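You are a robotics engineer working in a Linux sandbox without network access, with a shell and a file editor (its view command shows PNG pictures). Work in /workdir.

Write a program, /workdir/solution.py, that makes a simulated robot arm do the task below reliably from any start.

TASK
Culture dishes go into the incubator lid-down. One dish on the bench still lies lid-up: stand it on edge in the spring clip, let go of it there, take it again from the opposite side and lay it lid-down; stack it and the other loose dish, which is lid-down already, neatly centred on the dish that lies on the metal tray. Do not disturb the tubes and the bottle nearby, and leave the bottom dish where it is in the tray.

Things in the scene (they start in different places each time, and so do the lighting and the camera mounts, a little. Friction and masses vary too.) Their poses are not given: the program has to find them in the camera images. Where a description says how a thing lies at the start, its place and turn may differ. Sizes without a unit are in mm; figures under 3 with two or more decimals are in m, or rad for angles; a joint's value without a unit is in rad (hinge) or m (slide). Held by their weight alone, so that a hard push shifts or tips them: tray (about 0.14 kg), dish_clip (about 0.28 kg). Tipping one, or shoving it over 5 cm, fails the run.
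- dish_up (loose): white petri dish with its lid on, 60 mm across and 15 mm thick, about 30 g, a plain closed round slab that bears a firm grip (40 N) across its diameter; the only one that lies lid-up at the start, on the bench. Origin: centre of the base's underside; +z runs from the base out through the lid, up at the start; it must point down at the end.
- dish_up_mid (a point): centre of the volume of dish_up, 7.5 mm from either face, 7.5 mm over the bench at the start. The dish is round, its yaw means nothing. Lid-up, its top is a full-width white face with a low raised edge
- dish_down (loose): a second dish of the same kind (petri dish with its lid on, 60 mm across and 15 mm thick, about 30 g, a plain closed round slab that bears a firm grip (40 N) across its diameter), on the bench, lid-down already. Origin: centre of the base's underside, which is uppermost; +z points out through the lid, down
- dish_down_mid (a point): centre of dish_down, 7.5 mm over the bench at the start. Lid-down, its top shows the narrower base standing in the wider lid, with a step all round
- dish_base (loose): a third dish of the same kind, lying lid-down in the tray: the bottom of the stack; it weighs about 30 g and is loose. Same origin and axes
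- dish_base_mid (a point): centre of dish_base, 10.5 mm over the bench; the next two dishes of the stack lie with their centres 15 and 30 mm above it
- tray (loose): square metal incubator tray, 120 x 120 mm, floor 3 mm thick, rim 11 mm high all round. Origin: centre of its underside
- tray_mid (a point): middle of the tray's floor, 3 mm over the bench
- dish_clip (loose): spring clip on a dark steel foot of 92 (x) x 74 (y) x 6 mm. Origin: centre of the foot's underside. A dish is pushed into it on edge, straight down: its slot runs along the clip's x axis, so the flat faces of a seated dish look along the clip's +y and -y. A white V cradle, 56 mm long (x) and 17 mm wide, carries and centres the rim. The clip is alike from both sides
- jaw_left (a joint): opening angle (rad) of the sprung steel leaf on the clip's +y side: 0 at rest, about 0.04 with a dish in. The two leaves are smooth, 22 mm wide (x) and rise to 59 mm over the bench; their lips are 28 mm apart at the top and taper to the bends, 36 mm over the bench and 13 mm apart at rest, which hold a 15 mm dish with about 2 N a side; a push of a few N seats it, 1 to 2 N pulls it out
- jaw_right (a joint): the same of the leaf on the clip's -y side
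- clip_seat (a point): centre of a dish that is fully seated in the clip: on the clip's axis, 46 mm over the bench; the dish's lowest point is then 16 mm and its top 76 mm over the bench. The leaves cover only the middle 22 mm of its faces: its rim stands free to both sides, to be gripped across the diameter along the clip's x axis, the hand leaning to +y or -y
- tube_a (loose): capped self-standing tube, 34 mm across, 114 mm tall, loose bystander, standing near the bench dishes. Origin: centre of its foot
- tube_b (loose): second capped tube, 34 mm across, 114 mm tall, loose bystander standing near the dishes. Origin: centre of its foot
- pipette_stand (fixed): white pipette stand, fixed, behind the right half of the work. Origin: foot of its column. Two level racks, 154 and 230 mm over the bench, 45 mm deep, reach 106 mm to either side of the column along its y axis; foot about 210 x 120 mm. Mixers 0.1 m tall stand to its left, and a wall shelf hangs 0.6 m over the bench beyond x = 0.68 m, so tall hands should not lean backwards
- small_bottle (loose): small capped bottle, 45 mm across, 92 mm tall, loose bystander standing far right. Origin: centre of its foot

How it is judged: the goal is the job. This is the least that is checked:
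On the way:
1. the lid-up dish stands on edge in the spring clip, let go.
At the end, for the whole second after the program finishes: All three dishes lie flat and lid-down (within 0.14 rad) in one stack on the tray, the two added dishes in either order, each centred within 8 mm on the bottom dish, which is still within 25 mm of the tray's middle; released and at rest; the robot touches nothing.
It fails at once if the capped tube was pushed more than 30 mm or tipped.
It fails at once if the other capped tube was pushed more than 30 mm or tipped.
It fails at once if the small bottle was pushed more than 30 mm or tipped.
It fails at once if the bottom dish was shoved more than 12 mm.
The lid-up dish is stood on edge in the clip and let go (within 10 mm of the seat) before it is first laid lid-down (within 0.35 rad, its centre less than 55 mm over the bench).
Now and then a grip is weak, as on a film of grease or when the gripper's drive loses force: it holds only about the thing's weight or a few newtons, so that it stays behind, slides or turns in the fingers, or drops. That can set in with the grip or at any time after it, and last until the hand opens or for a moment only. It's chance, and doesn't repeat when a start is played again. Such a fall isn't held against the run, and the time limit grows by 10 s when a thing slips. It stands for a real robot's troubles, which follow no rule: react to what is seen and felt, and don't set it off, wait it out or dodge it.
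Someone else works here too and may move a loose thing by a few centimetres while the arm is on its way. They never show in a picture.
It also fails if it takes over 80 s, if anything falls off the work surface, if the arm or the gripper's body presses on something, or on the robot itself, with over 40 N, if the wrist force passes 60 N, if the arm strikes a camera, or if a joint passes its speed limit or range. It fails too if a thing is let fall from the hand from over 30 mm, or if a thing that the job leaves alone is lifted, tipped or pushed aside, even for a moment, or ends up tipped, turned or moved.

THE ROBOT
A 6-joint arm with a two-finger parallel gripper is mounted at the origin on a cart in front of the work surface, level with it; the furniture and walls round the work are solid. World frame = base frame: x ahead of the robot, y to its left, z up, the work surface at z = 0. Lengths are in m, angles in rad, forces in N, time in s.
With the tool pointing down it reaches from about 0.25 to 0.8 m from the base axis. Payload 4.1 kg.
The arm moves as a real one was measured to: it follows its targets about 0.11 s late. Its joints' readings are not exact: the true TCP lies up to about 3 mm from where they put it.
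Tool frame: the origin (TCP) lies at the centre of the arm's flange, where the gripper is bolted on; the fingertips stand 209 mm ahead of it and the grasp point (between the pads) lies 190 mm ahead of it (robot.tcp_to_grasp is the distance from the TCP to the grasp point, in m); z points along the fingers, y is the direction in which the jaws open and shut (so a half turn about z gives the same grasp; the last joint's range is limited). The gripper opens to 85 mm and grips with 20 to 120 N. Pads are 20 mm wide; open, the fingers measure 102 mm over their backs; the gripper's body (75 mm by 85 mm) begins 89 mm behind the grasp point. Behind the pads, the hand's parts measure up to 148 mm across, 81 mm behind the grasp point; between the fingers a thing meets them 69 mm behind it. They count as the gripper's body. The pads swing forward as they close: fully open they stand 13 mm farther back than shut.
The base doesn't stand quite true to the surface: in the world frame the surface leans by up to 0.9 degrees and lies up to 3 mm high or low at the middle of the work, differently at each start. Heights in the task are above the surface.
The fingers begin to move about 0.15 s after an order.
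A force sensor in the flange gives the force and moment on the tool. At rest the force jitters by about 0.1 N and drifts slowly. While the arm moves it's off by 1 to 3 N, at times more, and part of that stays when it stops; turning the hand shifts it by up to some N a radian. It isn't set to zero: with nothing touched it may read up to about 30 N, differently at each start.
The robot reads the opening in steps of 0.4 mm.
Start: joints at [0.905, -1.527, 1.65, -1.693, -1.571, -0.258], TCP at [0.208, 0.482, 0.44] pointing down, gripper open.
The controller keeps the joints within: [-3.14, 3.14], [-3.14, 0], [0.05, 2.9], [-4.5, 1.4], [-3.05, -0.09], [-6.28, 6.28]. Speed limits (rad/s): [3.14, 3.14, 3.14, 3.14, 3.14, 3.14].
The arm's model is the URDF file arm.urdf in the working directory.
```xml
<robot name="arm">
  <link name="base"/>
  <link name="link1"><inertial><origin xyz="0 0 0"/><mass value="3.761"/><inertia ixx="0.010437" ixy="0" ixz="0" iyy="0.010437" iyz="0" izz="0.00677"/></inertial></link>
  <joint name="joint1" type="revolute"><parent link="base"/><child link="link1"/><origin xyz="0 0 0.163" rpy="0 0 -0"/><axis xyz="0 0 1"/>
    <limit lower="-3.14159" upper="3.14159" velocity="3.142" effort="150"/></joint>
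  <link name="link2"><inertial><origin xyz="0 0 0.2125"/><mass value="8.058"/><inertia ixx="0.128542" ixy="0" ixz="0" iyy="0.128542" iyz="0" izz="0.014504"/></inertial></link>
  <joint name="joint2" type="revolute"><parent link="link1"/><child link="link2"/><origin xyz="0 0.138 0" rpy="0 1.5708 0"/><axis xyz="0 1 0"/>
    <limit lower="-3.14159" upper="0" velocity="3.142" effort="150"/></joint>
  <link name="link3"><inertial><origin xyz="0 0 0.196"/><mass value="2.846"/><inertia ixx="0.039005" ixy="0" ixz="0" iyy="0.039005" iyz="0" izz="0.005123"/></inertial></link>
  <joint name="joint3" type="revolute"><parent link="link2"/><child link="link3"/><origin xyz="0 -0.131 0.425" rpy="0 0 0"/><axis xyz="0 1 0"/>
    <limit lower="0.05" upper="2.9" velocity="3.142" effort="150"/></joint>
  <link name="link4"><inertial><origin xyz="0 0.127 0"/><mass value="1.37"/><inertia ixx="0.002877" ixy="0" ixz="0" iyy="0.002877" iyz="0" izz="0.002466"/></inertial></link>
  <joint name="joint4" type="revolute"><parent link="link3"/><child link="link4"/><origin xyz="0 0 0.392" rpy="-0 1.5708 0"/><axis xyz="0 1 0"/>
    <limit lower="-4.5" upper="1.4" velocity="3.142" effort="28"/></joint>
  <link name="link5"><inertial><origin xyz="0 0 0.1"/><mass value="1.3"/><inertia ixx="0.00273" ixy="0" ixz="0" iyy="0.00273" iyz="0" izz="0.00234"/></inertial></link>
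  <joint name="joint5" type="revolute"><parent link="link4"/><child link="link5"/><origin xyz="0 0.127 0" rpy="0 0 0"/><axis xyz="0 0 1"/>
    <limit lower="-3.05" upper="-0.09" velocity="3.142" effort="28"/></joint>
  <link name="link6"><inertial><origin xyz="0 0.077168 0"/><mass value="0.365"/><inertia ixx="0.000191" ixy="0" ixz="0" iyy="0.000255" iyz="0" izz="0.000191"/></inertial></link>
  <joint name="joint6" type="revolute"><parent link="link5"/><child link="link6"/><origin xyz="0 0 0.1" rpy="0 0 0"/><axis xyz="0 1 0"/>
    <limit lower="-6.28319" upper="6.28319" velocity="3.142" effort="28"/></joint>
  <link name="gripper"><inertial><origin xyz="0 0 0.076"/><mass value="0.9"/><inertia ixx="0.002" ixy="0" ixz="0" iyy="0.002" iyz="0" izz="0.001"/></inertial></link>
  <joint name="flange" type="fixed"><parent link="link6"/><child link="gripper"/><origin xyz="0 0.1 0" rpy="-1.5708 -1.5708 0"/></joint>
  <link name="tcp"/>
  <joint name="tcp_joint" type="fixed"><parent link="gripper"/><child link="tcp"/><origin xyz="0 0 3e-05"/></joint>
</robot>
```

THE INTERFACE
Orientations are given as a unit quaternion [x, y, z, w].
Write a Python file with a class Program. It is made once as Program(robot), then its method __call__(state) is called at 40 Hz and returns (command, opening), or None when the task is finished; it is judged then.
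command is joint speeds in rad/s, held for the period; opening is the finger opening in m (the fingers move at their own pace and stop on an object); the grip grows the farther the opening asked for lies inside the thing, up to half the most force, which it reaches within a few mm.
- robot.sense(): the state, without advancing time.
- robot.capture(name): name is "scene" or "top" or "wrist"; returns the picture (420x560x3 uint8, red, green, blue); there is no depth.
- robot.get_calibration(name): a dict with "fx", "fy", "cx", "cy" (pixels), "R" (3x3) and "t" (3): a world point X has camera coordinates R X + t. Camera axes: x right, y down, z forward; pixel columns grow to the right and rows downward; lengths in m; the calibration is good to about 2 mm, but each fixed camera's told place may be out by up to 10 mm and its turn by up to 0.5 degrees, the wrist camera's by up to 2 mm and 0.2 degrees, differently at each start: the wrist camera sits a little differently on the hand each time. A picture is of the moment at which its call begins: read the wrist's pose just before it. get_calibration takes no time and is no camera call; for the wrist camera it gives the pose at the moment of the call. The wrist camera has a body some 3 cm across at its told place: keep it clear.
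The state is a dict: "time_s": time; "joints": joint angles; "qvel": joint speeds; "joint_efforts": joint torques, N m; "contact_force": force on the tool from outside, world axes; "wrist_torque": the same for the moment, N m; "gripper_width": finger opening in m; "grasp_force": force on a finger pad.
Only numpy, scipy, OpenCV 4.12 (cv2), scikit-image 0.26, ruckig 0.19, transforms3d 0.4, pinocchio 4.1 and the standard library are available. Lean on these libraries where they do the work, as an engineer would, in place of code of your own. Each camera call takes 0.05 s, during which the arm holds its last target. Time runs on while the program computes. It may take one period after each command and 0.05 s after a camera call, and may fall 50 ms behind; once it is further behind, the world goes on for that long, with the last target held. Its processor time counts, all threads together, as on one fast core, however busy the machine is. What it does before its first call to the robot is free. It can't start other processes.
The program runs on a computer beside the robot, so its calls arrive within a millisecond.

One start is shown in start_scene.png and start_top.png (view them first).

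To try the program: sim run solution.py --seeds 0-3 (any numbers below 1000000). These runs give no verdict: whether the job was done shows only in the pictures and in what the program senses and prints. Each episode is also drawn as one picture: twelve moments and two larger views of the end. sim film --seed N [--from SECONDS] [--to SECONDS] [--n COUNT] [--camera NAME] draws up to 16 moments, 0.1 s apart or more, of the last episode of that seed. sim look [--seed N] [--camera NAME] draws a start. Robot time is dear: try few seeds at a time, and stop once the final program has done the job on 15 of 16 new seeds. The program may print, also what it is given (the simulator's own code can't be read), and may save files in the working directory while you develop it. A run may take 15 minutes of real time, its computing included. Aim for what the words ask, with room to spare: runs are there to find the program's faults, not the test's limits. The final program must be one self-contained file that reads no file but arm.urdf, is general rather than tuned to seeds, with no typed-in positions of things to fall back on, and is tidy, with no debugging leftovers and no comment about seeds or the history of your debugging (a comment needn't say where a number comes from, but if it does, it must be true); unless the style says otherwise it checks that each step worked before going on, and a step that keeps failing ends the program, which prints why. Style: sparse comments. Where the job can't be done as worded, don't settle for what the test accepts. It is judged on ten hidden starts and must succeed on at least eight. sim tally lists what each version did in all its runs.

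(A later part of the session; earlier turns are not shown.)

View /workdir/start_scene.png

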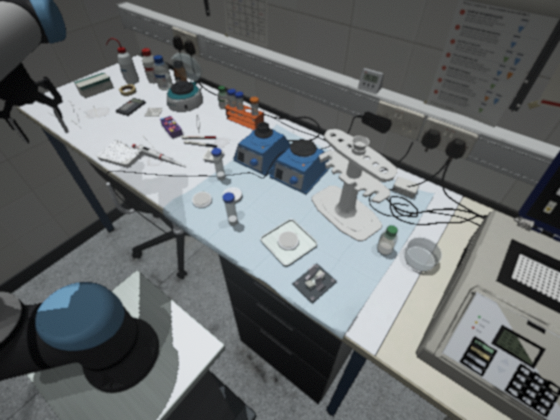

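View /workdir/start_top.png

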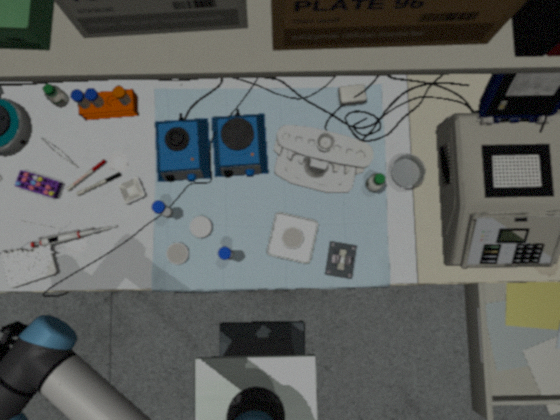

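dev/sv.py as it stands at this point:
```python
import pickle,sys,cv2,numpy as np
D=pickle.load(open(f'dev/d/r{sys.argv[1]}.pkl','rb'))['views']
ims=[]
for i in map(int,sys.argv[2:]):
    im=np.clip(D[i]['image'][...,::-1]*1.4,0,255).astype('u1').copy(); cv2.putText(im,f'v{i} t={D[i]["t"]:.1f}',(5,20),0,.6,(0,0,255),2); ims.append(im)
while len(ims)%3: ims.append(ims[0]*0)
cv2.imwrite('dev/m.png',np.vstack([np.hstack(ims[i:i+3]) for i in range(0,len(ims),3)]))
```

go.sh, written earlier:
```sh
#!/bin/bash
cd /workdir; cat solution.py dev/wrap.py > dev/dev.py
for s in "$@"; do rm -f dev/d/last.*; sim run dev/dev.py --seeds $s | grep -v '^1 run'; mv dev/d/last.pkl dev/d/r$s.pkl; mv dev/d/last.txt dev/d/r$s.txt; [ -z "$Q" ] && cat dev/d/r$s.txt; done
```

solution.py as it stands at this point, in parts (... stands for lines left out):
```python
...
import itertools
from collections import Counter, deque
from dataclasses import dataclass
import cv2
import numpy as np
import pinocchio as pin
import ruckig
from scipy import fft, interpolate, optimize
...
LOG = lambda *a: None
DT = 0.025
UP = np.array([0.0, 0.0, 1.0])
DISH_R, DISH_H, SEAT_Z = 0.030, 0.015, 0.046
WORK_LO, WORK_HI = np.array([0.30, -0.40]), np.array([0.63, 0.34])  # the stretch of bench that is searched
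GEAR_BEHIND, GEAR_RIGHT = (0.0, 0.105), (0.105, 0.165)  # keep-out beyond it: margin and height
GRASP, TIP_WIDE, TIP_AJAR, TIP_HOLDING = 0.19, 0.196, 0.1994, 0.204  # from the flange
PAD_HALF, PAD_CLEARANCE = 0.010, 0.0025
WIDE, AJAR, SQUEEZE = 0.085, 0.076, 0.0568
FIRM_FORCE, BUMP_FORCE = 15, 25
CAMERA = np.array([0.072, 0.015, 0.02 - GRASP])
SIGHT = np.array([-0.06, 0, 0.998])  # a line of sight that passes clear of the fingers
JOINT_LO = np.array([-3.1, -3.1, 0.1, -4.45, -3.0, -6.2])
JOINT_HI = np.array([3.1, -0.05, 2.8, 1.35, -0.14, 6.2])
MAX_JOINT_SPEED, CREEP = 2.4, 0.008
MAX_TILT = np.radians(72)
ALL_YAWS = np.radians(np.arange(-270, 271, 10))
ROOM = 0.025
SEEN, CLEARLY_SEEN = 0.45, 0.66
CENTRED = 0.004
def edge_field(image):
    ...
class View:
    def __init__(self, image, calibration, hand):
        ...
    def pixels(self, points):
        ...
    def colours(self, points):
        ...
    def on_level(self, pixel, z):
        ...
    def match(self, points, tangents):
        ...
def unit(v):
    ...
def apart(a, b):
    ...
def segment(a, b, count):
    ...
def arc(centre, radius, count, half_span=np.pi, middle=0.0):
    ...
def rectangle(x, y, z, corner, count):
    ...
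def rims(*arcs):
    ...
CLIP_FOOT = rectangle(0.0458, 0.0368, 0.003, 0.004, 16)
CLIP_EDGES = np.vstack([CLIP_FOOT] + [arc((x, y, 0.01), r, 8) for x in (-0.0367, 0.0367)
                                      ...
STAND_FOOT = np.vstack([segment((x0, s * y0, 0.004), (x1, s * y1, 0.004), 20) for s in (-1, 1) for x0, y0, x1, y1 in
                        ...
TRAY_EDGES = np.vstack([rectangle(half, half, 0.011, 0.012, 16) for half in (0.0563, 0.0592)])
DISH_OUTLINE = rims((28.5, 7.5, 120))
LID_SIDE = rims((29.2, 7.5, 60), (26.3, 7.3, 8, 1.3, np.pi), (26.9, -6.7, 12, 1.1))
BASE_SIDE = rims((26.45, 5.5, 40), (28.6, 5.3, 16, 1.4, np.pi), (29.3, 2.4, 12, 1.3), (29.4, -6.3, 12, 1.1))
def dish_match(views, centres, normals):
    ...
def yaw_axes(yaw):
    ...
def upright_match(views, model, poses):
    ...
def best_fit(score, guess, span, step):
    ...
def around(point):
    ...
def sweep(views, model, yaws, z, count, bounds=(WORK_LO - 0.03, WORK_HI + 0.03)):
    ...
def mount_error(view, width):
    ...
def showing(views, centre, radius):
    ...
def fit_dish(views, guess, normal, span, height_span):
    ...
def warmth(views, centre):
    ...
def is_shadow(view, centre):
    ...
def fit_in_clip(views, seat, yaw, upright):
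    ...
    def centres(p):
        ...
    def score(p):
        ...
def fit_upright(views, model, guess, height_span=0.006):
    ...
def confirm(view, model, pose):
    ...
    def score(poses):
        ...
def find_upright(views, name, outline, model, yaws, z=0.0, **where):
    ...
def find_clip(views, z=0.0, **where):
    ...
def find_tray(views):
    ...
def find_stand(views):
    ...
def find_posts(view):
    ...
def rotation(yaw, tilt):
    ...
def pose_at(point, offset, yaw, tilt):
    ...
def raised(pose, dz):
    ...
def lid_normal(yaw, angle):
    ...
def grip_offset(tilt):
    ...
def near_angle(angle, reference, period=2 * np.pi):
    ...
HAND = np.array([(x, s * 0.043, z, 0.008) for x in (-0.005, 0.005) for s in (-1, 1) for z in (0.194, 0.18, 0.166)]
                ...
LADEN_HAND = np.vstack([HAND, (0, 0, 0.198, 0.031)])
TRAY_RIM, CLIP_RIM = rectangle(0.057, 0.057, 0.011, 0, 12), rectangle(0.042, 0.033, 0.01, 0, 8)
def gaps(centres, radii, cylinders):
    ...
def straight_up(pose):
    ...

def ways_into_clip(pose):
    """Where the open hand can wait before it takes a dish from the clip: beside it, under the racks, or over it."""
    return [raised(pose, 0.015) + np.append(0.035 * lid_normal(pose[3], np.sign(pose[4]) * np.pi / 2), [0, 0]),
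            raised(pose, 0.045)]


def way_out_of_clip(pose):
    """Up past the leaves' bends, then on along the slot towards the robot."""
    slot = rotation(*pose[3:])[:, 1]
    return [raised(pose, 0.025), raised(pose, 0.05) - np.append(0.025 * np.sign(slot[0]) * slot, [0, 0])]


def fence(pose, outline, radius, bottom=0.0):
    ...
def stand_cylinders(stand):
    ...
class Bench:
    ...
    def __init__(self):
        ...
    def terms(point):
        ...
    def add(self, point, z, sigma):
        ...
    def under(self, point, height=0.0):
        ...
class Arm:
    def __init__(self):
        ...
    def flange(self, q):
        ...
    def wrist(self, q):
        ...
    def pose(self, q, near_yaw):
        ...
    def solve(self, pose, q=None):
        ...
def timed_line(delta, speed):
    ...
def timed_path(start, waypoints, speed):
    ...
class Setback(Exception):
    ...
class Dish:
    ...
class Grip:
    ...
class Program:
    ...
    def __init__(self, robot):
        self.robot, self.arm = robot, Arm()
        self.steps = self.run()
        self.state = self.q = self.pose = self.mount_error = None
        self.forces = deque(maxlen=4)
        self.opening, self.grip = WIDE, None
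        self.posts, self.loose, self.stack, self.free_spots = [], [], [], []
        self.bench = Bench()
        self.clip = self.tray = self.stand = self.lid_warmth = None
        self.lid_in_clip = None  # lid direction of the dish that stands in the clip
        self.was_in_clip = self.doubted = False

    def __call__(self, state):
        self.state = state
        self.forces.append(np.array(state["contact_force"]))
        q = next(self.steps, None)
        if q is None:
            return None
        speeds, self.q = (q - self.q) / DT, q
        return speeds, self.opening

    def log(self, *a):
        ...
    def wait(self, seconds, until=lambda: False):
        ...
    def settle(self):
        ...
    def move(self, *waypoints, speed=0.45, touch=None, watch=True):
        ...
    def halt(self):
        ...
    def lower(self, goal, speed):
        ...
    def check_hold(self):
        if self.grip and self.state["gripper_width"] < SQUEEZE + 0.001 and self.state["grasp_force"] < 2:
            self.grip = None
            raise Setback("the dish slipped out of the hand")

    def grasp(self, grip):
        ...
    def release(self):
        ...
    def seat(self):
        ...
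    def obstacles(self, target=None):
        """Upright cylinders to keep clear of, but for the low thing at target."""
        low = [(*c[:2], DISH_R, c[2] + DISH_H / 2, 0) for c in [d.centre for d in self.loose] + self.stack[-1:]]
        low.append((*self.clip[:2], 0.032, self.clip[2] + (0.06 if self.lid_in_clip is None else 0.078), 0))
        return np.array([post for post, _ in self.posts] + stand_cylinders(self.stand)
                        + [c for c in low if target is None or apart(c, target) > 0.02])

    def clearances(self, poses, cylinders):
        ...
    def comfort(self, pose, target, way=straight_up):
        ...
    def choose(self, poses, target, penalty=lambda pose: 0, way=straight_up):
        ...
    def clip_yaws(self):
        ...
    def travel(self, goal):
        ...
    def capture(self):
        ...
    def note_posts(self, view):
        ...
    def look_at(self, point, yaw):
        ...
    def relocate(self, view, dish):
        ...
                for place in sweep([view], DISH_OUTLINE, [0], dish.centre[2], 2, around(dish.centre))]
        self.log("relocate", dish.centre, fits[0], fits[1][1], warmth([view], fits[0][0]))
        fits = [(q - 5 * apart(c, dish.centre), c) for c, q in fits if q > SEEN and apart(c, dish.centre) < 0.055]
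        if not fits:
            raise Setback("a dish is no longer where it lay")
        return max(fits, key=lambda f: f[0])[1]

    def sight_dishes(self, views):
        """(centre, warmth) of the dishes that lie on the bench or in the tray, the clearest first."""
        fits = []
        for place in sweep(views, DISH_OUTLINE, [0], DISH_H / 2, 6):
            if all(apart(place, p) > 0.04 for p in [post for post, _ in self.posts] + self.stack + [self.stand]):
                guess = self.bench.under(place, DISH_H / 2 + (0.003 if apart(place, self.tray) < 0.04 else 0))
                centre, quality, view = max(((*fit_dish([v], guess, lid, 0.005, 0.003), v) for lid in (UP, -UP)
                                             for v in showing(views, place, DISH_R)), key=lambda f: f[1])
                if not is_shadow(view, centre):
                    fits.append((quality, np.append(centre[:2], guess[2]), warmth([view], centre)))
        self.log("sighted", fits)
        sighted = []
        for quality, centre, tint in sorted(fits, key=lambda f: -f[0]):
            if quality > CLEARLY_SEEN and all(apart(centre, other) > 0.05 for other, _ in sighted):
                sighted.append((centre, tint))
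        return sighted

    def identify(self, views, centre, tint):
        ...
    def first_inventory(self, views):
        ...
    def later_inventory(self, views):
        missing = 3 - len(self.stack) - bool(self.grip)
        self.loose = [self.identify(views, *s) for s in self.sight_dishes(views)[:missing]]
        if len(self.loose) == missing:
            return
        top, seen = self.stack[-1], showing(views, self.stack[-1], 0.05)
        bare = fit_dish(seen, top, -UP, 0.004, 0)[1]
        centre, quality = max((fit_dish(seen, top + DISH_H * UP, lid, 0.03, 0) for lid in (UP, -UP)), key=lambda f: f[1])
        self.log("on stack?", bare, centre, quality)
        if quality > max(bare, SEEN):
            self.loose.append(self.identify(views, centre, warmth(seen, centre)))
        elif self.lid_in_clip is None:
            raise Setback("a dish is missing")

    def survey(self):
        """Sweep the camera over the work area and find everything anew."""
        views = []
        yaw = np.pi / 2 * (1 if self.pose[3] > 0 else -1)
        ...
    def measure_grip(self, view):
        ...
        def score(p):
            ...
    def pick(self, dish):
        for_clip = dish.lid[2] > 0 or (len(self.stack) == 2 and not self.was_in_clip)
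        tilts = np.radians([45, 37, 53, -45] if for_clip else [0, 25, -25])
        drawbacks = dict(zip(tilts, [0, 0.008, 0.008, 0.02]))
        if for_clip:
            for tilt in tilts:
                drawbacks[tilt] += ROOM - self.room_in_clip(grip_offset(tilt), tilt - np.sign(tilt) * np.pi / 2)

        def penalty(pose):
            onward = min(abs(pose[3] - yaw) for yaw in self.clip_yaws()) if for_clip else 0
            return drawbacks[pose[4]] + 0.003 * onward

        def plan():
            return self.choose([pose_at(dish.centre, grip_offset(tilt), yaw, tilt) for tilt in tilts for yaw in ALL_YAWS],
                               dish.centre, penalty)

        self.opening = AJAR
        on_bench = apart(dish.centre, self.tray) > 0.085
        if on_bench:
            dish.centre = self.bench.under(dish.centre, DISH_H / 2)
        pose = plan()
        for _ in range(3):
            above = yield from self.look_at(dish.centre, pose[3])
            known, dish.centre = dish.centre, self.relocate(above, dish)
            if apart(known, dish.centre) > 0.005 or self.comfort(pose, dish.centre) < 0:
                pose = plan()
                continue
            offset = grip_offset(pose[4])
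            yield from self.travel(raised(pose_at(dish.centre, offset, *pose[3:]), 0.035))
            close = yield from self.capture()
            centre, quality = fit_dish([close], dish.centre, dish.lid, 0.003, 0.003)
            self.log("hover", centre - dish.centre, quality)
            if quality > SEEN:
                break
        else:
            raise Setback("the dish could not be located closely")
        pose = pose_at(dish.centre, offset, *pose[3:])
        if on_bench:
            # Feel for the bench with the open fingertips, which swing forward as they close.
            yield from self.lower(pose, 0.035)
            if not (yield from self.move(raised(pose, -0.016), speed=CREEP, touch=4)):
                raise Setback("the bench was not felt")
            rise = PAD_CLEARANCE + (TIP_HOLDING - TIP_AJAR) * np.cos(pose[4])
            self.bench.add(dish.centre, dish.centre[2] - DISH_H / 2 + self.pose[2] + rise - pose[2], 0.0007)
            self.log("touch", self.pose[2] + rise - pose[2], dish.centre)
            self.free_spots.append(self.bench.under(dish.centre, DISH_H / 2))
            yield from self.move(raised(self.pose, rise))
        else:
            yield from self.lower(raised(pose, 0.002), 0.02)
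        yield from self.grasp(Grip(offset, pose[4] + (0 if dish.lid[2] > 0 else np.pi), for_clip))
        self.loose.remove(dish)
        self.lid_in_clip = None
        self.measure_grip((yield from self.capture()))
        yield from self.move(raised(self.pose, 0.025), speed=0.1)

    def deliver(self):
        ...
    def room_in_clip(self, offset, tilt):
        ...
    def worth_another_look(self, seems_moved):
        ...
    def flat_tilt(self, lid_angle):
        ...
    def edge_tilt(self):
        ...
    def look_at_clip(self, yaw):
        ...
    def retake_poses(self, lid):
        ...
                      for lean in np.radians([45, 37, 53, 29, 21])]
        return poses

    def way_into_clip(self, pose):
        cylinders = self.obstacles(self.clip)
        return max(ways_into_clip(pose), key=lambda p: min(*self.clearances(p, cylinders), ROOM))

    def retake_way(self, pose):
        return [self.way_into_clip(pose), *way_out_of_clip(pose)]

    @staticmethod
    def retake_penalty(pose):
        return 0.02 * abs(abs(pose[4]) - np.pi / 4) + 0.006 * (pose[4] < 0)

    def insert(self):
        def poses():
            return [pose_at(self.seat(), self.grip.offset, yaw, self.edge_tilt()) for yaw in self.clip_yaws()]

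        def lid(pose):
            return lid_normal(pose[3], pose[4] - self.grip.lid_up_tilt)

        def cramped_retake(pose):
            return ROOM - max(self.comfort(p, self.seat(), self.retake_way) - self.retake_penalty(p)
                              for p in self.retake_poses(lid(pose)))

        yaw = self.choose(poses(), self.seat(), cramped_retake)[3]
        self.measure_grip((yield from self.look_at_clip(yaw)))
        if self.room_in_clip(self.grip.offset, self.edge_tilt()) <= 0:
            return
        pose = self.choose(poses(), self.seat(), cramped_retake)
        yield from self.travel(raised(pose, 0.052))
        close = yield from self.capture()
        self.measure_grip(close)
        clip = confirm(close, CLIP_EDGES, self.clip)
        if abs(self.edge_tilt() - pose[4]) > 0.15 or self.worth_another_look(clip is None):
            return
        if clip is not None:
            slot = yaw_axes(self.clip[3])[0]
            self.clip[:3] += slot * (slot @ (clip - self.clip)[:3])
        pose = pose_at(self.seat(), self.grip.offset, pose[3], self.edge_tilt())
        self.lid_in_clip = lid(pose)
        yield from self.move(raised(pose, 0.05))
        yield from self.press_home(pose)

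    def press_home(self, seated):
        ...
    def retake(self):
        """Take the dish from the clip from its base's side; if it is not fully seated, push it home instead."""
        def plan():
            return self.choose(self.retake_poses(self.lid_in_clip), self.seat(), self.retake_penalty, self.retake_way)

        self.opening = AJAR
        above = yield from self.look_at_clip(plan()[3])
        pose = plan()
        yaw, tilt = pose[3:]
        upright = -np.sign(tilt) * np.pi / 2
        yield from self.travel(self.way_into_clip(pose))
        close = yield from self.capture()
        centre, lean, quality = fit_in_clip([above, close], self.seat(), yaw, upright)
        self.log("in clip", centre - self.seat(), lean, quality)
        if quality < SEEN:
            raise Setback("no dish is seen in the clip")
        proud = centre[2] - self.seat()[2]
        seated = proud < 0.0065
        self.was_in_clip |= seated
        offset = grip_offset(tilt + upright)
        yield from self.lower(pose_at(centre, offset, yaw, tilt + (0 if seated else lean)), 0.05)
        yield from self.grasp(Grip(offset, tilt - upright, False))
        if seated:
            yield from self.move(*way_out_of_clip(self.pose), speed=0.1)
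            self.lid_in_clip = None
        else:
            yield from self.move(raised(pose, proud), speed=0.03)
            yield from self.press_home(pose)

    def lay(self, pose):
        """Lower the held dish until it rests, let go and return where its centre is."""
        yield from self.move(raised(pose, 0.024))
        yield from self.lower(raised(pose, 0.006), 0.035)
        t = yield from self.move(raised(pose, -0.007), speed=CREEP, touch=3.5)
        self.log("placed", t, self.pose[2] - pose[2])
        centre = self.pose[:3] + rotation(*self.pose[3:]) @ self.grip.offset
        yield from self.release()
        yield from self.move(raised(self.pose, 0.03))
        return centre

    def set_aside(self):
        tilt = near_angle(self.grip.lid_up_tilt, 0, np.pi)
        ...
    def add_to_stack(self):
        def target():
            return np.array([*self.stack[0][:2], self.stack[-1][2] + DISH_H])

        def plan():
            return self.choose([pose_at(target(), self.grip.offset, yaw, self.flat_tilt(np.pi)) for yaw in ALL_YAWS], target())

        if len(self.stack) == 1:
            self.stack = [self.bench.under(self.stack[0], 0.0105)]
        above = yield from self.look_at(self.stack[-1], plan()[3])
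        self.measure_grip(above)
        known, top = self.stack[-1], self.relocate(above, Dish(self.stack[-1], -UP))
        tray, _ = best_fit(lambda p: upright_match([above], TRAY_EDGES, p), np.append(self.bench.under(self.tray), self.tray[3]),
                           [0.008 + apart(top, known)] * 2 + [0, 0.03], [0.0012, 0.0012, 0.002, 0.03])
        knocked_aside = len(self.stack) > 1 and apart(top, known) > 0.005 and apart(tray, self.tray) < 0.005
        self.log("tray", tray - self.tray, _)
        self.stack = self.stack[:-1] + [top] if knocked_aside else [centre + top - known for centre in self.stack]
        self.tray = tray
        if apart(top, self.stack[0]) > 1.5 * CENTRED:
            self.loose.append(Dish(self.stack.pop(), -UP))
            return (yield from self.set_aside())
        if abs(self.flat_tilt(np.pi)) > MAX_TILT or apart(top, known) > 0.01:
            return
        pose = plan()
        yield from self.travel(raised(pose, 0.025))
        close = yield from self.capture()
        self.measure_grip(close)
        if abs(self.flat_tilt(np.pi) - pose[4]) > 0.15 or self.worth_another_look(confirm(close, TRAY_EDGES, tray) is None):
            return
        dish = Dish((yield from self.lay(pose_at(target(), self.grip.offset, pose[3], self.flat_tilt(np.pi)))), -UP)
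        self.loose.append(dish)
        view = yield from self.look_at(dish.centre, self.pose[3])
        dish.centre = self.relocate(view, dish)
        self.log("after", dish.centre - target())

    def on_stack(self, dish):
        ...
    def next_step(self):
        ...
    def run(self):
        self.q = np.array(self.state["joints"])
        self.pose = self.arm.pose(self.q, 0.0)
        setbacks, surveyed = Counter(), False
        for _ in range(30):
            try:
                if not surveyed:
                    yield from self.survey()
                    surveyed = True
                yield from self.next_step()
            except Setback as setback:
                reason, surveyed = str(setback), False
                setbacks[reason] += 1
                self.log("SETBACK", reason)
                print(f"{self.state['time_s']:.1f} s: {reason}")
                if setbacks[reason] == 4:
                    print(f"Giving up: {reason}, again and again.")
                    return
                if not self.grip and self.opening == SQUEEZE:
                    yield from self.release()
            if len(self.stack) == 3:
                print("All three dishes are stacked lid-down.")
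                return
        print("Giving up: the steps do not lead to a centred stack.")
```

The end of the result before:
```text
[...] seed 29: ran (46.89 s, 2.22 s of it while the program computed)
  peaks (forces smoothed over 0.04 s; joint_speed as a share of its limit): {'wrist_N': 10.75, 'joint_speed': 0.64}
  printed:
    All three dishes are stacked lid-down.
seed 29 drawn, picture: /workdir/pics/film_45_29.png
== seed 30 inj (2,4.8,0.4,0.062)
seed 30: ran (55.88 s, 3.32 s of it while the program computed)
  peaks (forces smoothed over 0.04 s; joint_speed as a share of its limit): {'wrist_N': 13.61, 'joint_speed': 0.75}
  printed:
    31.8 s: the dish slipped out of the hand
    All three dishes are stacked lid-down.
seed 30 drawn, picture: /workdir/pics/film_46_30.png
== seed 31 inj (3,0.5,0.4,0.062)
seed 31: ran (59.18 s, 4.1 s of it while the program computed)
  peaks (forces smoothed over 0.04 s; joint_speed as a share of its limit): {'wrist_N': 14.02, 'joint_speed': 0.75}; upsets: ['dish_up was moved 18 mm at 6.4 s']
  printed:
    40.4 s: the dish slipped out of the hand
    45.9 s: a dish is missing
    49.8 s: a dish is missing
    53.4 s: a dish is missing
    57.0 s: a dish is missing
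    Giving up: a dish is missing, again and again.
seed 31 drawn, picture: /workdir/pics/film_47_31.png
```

```bash
cd /workdir; f(){ awk -v a=$2 -v b=$3 '$1>=a && $1<=b' dev/d/r$1.txt | grep -v "travel\|choose" | cut -c1-300; echo; }; f 26 12 33; f 27 36 57; f 28 26 38; f 29 34 48; f 30 28 48; f 31 37 46; python dev/sv.py 31 17 18 19 20 21 22
```

View /workdir/dev/m.png

```text
14.4 [v7] in hand 0.0036 0.2009 [ 0.0079 -0.0007 -0.0154] 0.2998
14.4 [v7] relocate [ 0.4798 -0.2428  0.0058] (([ 0.4266, -0.2777,  0.0058]), (0.8214665651321411)) 0.9868 0.0244
14.4 [v7] tray [-0.     -0.0002  0.0014  0.0082] 0.9459
14.8 [v7] SETBACK the dish slipped out of the hand
19.2 [v11] clip [ 0.497  -0.0548 -0.0031 -0.1835] [(1.2898015975952148), (0.246141716837883)]
19.2 [v11] tray [ 0.4827 -0.2401 -0.0062  0.1958] [(0.9726723432540894), (0.3488937020301819)]
19.2 [v11] sighted [((1.3075706958770752), ([0.4252, 0.16  , 0.0036]), (0.008264526)), ((1.3498690128326416), ([ 0.3815, -0.2605,  0.0029]), (0.03436426))]
19.2 [v11] survey [([ 0.4788, -0.2429,  0.0058])] [Dish(centre=([ 0.3799, -0.2614,  0.0029]), lid=([-0., -0., -1.])), Dish(centre=([0.4252, 0.1599, 0.0036]), lid=([0., 0., 1.]))] 0.0207 [([0.4318, 0.0573]), ([0.5111, 0.2071]), ([ 0.6305, -0.3165])]
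22.2 [v12] relocate [ 0.3799 -0.2614  0.0029] (([ 0.3806, -0.26  ,  0.0029]), (1.089499831199646)) 0.4045 0.0344
23.0 [v13] hover [0.001  0.     0.0034] 1.2631
25.1 [v13] touch 0.0022 [ 0.3806 -0.26    0.0029]
25.8 [v13] grasp 0.0575 28.0201
25.8 [v14] in hand 0.0004 1.1611 [ 0.0004  0.     -0.0288] 1.2200
27.3 [v15] in hand -0.0002 1.1266 [-0.0002 -0.0003 -0.0283] 1.2258
27.3 [v15] relocate [ 0.4788 -0.2429  0.0073] (([ 0.479 , -0.2424,  0.0073]), (1.056444764137268)) 0.2852 0.0348
27.3 [v15] tray [-0.     -0.0001  0.0029  0.0026] 0.9350
28.2 [v16] in hand -0.0000 1.1882 [-0.0001 -0.0002 -0.0319] 1.2817
28.2 [v16] confirm [ 0.0021 -0.001   0.0023  0.    ] 0.9220 [0.0015 0.0009 0.     0.    ] 0.7993
30.5 [v16] placed True -0.0025
32.0 [v17] relocate [ 0.479  -0.2425  0.0198] (([ 0.4781, -0.2423,  0.0198]), (0.9964127540588379)) 0.2058 0.0334
32.0 [v17] after [-0.0009  0.0002 -0.0025]

37.5 [v17] in hand 0.0020 1.1292 [0.0021 0.0012 0.0083] 1.1643
37.5 [v17] relocate [ 0.5194 -0.1289  0.0254] (([ 0.5209, -0.1285,  0.0254]), (1.198237419128418)) 0.4118 0.0232
37.5 [v17] tray [-0.0013  0.001   0.0009  0.0023] 1.0659
37.9 [v17] SETBACK the dish slipped out of the hand
42.4 [v21] clip [ 0.4247 -0.2736 -0.0002 -0.1942] [(1.5131778717041016), (0.21250253915786743)]
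42.4 [v21] tray [ 0.5105 -0.1281  0.0007 -0.213 ] [(1.0390644073486328), (0.8189107775688171)]
42.4 [v21] sighted [((1.2357803583145142), ([ 0.5507, -0.0367,  0.0081]), (0.023660038)), ((0.5094411373138428), ([0.4275, 0.2571, 0.0107]), (-0.08465608)), ((0.38447538018226624), ([ 0.3122, -0.0702,  0.0072]), (-0.030303802))]
42.4 [v21] survey [([ 0.5216, -0.1289,  0.0092]), ([ 0.5209, -0.1285,  0.0254])] [Dish(centre=([ 0.5508, -0.036 ,  0.0081]), lid=([-0., -0., -1.]))] 0.0110 [([0.3825, 0.1233]), ([0.5386, 0.22  ]), ([ 0.6159, -0.3153])]
43.9 [v22] relocate [ 0.5508 -0.036   0.0082] (([ 0.5529, -0.0376,  0.0082]), (1.1404774188995361)) 0.3250 0.0256
45.3 [v23] hover [-0.0002 -0.0004  0.0027] 1.0633
47.6 [v23] touch 0.0001 [ 0.5529 -0.0376  0.0082]
48.4 [v23] grasp 0.0571 26.5597
48.4 [v24] in hand -0.0010 0.9811 [-0.0013  0.0011 -0.0315] 1.1041
49.9 [v25] in hand 0.0003 0.8701 [-0.0003  0.0016 -0.0346] 0.9595
49.9 [v25] relocate [ 0.5209 -0.1285  0.0254] (([ 0.5211, -0.1283,  0.0254]), (1.299213171005249)) 0.3670 0.0225
49.9 [v25] tray [ 0.0052  0.0015 -0.001  -0.0007] 1.0218
51.0 [v26] in hand 0.0001 1.0036 [ 0.0002  0.0005 -0.0726] 1.0459
51.0 [v26] confirm [-0.0007 -0.0027  0.0016  0.    ] 0.7057 [-0.0016 -0.0001  0.      0.    ] 0.6489
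53.0 [v26] placed True 0.0001
54.6 [v27] relocate [ 0.5219 -0.1288  0.0405] (([ 0.5216, -0.1289,  0.0405]), (1.323754906654358)) 0.4301 0.0225
54.6 [v27] after [-0.0003 -0.0002  0.0001]

27.4 [v13] clip [ 0.4316 -0.0619  0.0013  0.2881] [(1.6053376197814941), (0.24092669785022736)]
27.4 [v13] in hand -0.0001 0.8580 [ 0.0001  0.0011 -0.0314] 0.9798
28.8 [v14] in hand 0.0001 0.8969 [-0.      0.0002 -0.0106] 0.9351
28.8 [v14] confirm [-0.0014 -0.0015  0.0005  0.    ] 0.5535 [-0.0013 -0.0015  0.      0.    ] 0.5529
32.4 [v14] seated False -0.0050
34.3 [v15] clip [ 0.4306 -0.0592  0.0012  0.2878] [(1.6270146369934082), (0.2727828621864319)]
36.2 [v16] in clip [-0.0013  0.0012  0.0026] -0.1123 0.8338
37.9 [v16] grasp 0.0571 25.7578

34.0 [v15] clip [ 0.493  -0.0534  0.0003  0.0681] [(1.5581705570220947), (0.3306125998497009)]
35.8 [v16] in clip [0.0012 0.0011 0.0005] -0.0224 0.7471
37.3 [v16] grasp 0.0571 24.2777
39.4 [v17] in hand 0.0000 0.1767 [-0.0136 -0.0001 -1.237 ] 0.4005
39.4 [v17] relocate [ 0.4706 -0.2411  0.0281] (([ 0.4706, -0.2423,  0.0281]), (1.2204010486602783)) 0.3142 0.0325
39.4 [v17] tray [-0.0004 -0.001   0.0005 -0.0016] 1.1053
40.7 [v18] in hand -0.0026 0.3764 [-0.0131  0.0167 -0.192 ] 0.5529
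40.7 [v18] confirm [ 0.0025 -0.003   0.0005  0.    ] 0.6028 [ 0.0025 -0.0028  0.      0.    ] 0.5984
43.7 [v18] placed False -0.0070
45.5 [v19] relocate [ 0.4718 -0.2431  0.0361] (([ 0.4698, -0.2425,  0.0361]), (1.0067567825317383)) 0.2655 0.0327
45.5 [v19] after [-0.002   0.0005 -0.007 ]

29.9 [v13] clip [ 0.4223 -0.0133 -0.0026 -0.1568] [(1.5566571950912476), (0.24983403086662292)]
29.9 [v13] in hand 0.0000 1.1786 [-0.      0.0004 -0.0028] 1.1832
31.3 [v14] in hand -0.0001 0.9775 [-0.      0.0008 -0.0073] 0.9826
31.3 [v14] confirm [ 0.002   0.0006 -0.0019  0.    ] 0.5624 [0.0022 0.0002 0.     0.    ] 0.5492
31.8 [v14] SETBACK the dish slipped out of the hand
36.3 [v18] clip [ 0.4231 -0.0132 -0.0036 -0.1585] [(1.0129897594451904), (0.19799107313156128)]
36.3 [v18] tray [ 0.4935 -0.2203 -0.0054  0.2523] [(0.8976652026176453), (0.4744006395339966)]
36.3 [v18] sighted []
36.3 [v18] on stack? 0.9275 [ 0.4957 -0.2233  0.0392] 0.7168
36.3 [v18] survey [([ 0.4972, -0.2243,  0.0083]), ([ 0.4968, -0.2251,  0.0242])] [] -0.0039 [([0.3831, 0.0773]), ([0.5305, 0.1979]), ([ 0.6322, -0.3001])]
38.2 [v19] clip [ 0.4224 -0.0135 -0.0027 -0.1564] [(1.3320574760437012), (0.27595579624176025)]
39.1 [v20] in clip [-0.0019 -0.0085  0.0205] -0.3330 0.8489
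40.6 [v20] grasp 0.0571 26.0036
42.9 [v20] seated True 0.0008
44.6 [v21] clip [ 0.4224 -0.0134 -0.0029 -0.1563] [(1.5739552974700928), (0.334262877702713)]
45.5 [v22] in clip [0.0001 0.0005 0.0016] -0.0203 0.8290
47.2 [v22] grasp 0.0571 25.4342

37.5 [v17] in clip [-0.0008 -0.0009  0.0018] -0.0157 0.7493
39.3 [v17] grasp 0.0571 26.0992
40.4 [v17] SETBACK the dish slipped out of the hand
45.9 [v21] clip [ 0.4637 -0.2989 -0.0029 -0.2239] [(1.1766467094421387), (0.3438834547996521)]
45.9 [v21] tray [ 0.5154 -0.0613 -0.0081  0.0225] [(1.0532137155532837), (0.28237035870552063)]
45.9 [v21] sighted []
45.9 [v21] on stack? 0.9139 [ 0.5072 -0.0608  0.0402] 0.5804
45.9 [v21] SETBACK a dish is missing
```

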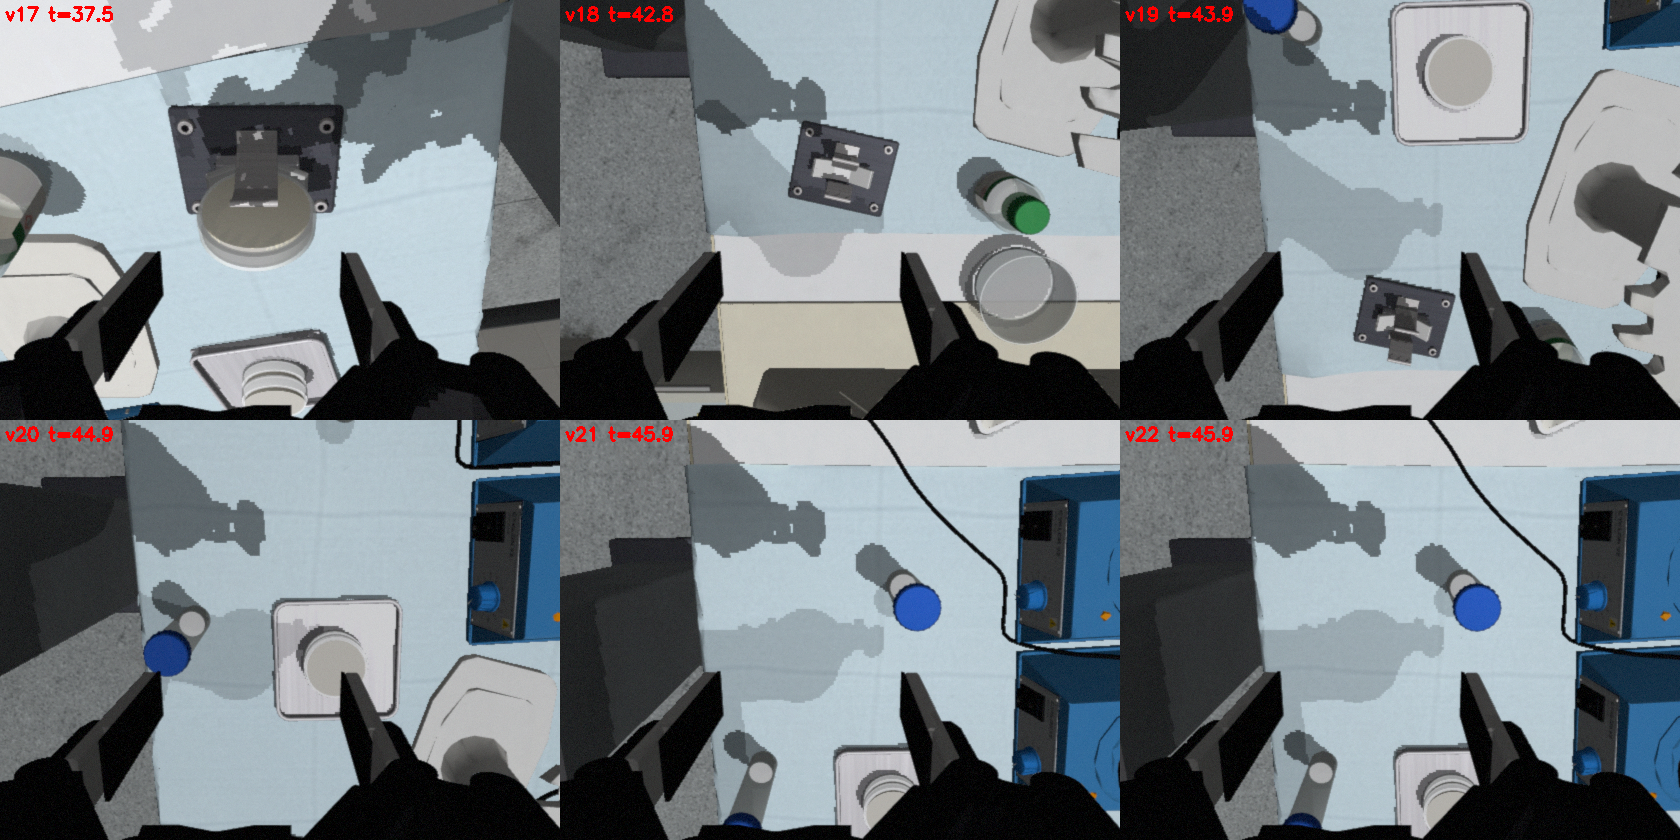

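```bash
cd /workdir; cat > dev/e10.py <<'E'
exec(open('dev/ed.py').read())
fn("way_out_of_clip",'''
def ways_out_of_clip(pose):
    """Straight up, so that a slipping dish falls back in; or, under the racks, up and on along the slot."""
    slot = rotation(*pose[3:])[:, 1]
    return [straight_up(pose),
            [raised(pose, 0.025), raised(pose, 0.05) - np.append(0.025 * np.sign(slot[0]) * slot, [0, 0])]]
''','')
rep("""    def retake_way(self, pose):
        return [self.way_into_clip(pose), *way_out_of_clip(pose)]
""","""    def way_out_of_clip(self, pose):
        cylinders = self.obstacles(self.clip)
        return max(ways_out_of_clip(pose), key=lambda way: min(*self.clearances(way, cylinders), 0.4 * ROOM))

    def retake_way(self, pose):
        return [self.way_into_clip(pose), *self.way_out_of_clip(pose)]
""")
rep("""            yield from self.move(*way_out_of_clip(self.pose), speed=0.1)
            self.lid_in_clip = None
""","""            yield from self.move(*self.way_out_of_clip(self.pose), speed=0.1)
""")
rep("(0.06 if self.lid_in_clip is None else 0.078)","(0.06 if self.grip or self.lid_in_clip is None else 0.078)")
rep("# lid direction of the dish that stands in the clip","# lid direction of the dish that may stand in the clip")
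rep("""        self.lid_in_clip = lid(pose)
        yield from self.move(raised(pose, 0.05))
""","""        yield from self.move(raised(pose, 0.05))
""")
rep("""        yield from self.travel(raised(pose, 0.052))
""","""        self.lid_in_clip = lid(pose)
        yield from self.travel(raised(pose, 0.052))
""")
rep("""            raise Setback("no dish is seen in the clip")""","""            self.lid_in_clip = None
            raise Setback("no dish is seen in the clip")""")
rep("""        if self.grip and self.state["gripper_width"] < SQUEEZE + 0.001 and self.state["grasp_force"] < 2:
""","""        shut = self.state["gripper_width"] < SQUEEZE + 0.001 and self.state["grasp_force"] < 2
        if self.grip and (shut or max(self.pad_forces) < 0.02):
""")
rep("self.forces = deque(maxlen=4)","self.forces, self.pad_forces = deque(maxlen=4), deque(maxlen=16)")
rep("""        q = next(self.steps, None)
""","""        self.pad_forces.append(state["grasp_force"])
        q = next(self.steps, None)
""")
rep("""        t = yield from self.move(raised(pose, -0.007), speed=CREEP, touch=3.5)
        self.log("placed", t, self.pose[2] - pose[2])
""","""        landed = yield from self.move(raised(pose, -0.007), speed=CREEP, touch=3.5)
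        self.log("placed", landed, self.pose[2] - pose[2])
""")
rep("""        yield from self.move(raised(self.pose, 0.03))
        return centre
""","""        yield from self.move(raised(self.pose, 0.03))
        if not landed:
            raise Setback("the dish was not felt to land")
        return centre
""")
rep("def sight_dishes(self, views):","def sight_dishes(self, views, least=CLEARLY_SEEN):")
rep("quality > CLEARLY_SEEN and all","quality > least and all")
rep("""        elif self.lid_in_clip is None:
            raise Setback("a dish is missing")
""","""        elif self.lid_in_clip is None:
            # A fallen dish may lean on something and match poorly.
            faint = [s for s in self.sight_dishes(views, SEEN) if s[1] > self.lid_warmth - 0.035]
            self.loose = [self.identify(views, *s) for s in faint[:missing]]
            if len(self.loose) < missing:
                raise Setback("a dish is missing")
""")
rep("""        if quality > max(bare, SEEN):""","""        if quality > max(bare, CLEARLY_SEEN):""")
fn("relocate",'''
    def relocate(self, view, dish, least=SEEN):
        """A flat dish's centre in a view from above, even if it has been moved a little; None if it is not there."""
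        fits = [fit_dish([view], place, dish.lid, 0.003, 0)
                for place in sweep([view], DISH_OUTLINE, [0], dish.centre[2], 3, around(dish.centre))]
        self.log("relocate", dish.centre, fits[0], fits[1][1], warmth([view], fits[0][0]))
        fits = [(q - 5 * apart(c, dish.centre), c) for c, q in fits if q > least and apart(c, dish.centre) < 0.055]
        return max(fits, key=lambda f: f[0])[1] if fits else None

    def look_at_dish(self, dish, yaw):
        """Update the dish, and any other loose one that shows, from above; return the view and how far it was off."""
        view = yield from self.look_at(dish.centre, yaw)
        for other in self.loose:
            if other is not dish and (centre := self.relocate(view, other, 2 * SEEN)) is not None:
                other.centre = centre
        centre = self.relocate(view, dish)
        if centre is None:
            raise Setback("a dish is no longer where it lay")
        known, dish.centre = dish.centre, centre
        return view, apart(known, centre)
''')
rep("""            above = yield from self.look_at(dish.centre, pose[3])
            known, dish.centre = dish.centre, self.relocate(above, dish)
            if apart(known, dish.centre) > 0.005 or self.comfort(pose, dish.centre) < 0:
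                pose = plan()
                continue
""","""            room = self.comfort(pose, dish.centre)
            _, moved = yield from self.look_at_dish(dish, pose[3])
            if moved > 0.005 or self.comfort(pose, dish.centre) < 0.6 * room:
                pose = plan()
                continue
""")
rep("""        above = yield from self.look_at(self.stack[-1], plan()[3])
""","""        seen = Dish(self.stack[-1], -UP)
        above, moved = yield from self.look_at_dish(seen, plan()[3])
""")
rep("""        known, top = self.stack[-1], self.relocate(above, Dish(self.stack[-1], -UP))
""","""        known, top = self.stack[-1], seen.centre
""")
s=s.replace("apart(top, known)","moved")
rep("""        view = yield from self.look_at(dish.centre, self.pose[3])
        dish.centre = self.relocate(view, dish)
""","""        yield from self.look_at_dish(dish, self.pose[3])
""")
rep("""                print("All three dishes are stacked lid-down.")""","""                offsets = " and ".join(f"{1000 * apart(centre, self.stack[0]):.1f}" for centre in self.stack[1:])
                print(f"Stacked lid-down, {offsets} mm off the bottom dish's centre.")""")
save()
E
python dev/e10.py; run(){ echo "== seed $1 inj $2"; Q=1 INJ="$2" dev/go.sh $1; }; run 29 "(3,0,9,0.0596)"; run 31 "(3,0.5,0.4,0.062)"; run 22 "(2,3.6,0.4,0.062)"; run 32 "(1,0,9,0.0597)"; run 33 "(2,1.0,0.15,0.0605)"
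```

```text
== seed 29 inj (3,0,9,0.0596)
seed 29: ran (56.43 s, 2.95 s of it while the program computed)
  peaks (forces smoothed over 0.04 s; joint_speed as a share of its limit): {'wrist_N': 10.02, 'joint_speed': 0.64}
  printed:
    38.3 s: the dish slipped out of the hand
    Stacked lid-down, 1.4 and 1.5 mm off the bottom dish's centre.
seed 29 drawn, picture: /workdir/pics/film_48_29.png
== seed 31 inj (3,0.5,0.4,0.062)
seed 31: ran (69.06 s, 3.43 s of it while the program computed)
  peaks (forces smoothed over 0.04 s; joint_speed as a share of its limit): {'wrist_N': 14.01, 'joint_speed': 0.75}; upsets: ['dish_up was moved 18 mm at 7.4 s']
  printed:
    41.5 s: the dish slipped out of the hand
    Stacked lid-down, 0.6 and 1.7 mm off the bottom dish's centre.
seed 31 drawn, picture: /workdir/pics/film_49_31.png
== seed 22 inj (2,3.6,0.4,0.062)
seed 22: ran (60.12 s, 3.14 s of it while the program computed)
  peaks (forces smoothed over 0.04 s; joint_speed as a share of its limit): {'wrist_N': 9.37, 'joint_speed': 0.74}
  printed:
    28.0 s: the dish slipped out of the hand
    Stacked lid-down, 1.3 and 1.4 mm off the bottom dish's centre.
seed 22 drawn, picture: /workdir/pics/film_50_22.png
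== seed 32 inj (1,0,9,0.0597)
seed 32: ran (57.43 s, 2.1 s of it while the program computed)
  peaks (forces smoothed over 0.04 s; joint_speed as a share of its limit): {'wrist_N': 13.5, 'joint_speed': 0.75}
  printed:
    12.2 s: the dish slipped out of the hand
    Stacked lid-down, 0.6 and 1.5 mm off the bottom dish's centre.
seed 32 drawn, picture: /workdir/pics/film_51_32.png
== seed 33 inj (2,1.0,0.15,0.0605)
seed 33: stopped at 80.00 s: out of time (80.0 s, 4.14 s of it while the program computed)
  peaks (forces smoothed over 0.04 s; joint_speed as a share of its limit): {'wrist_N': 14.41, 'joint_speed': 0.73}; upsets: ['dish_up was moved 18 mm at 6.8 s']
  printed:
    28.3 s: the dish slipped out of the hand
seed 33 drawn, picture: /workdir/pics/film_52_33.png
```

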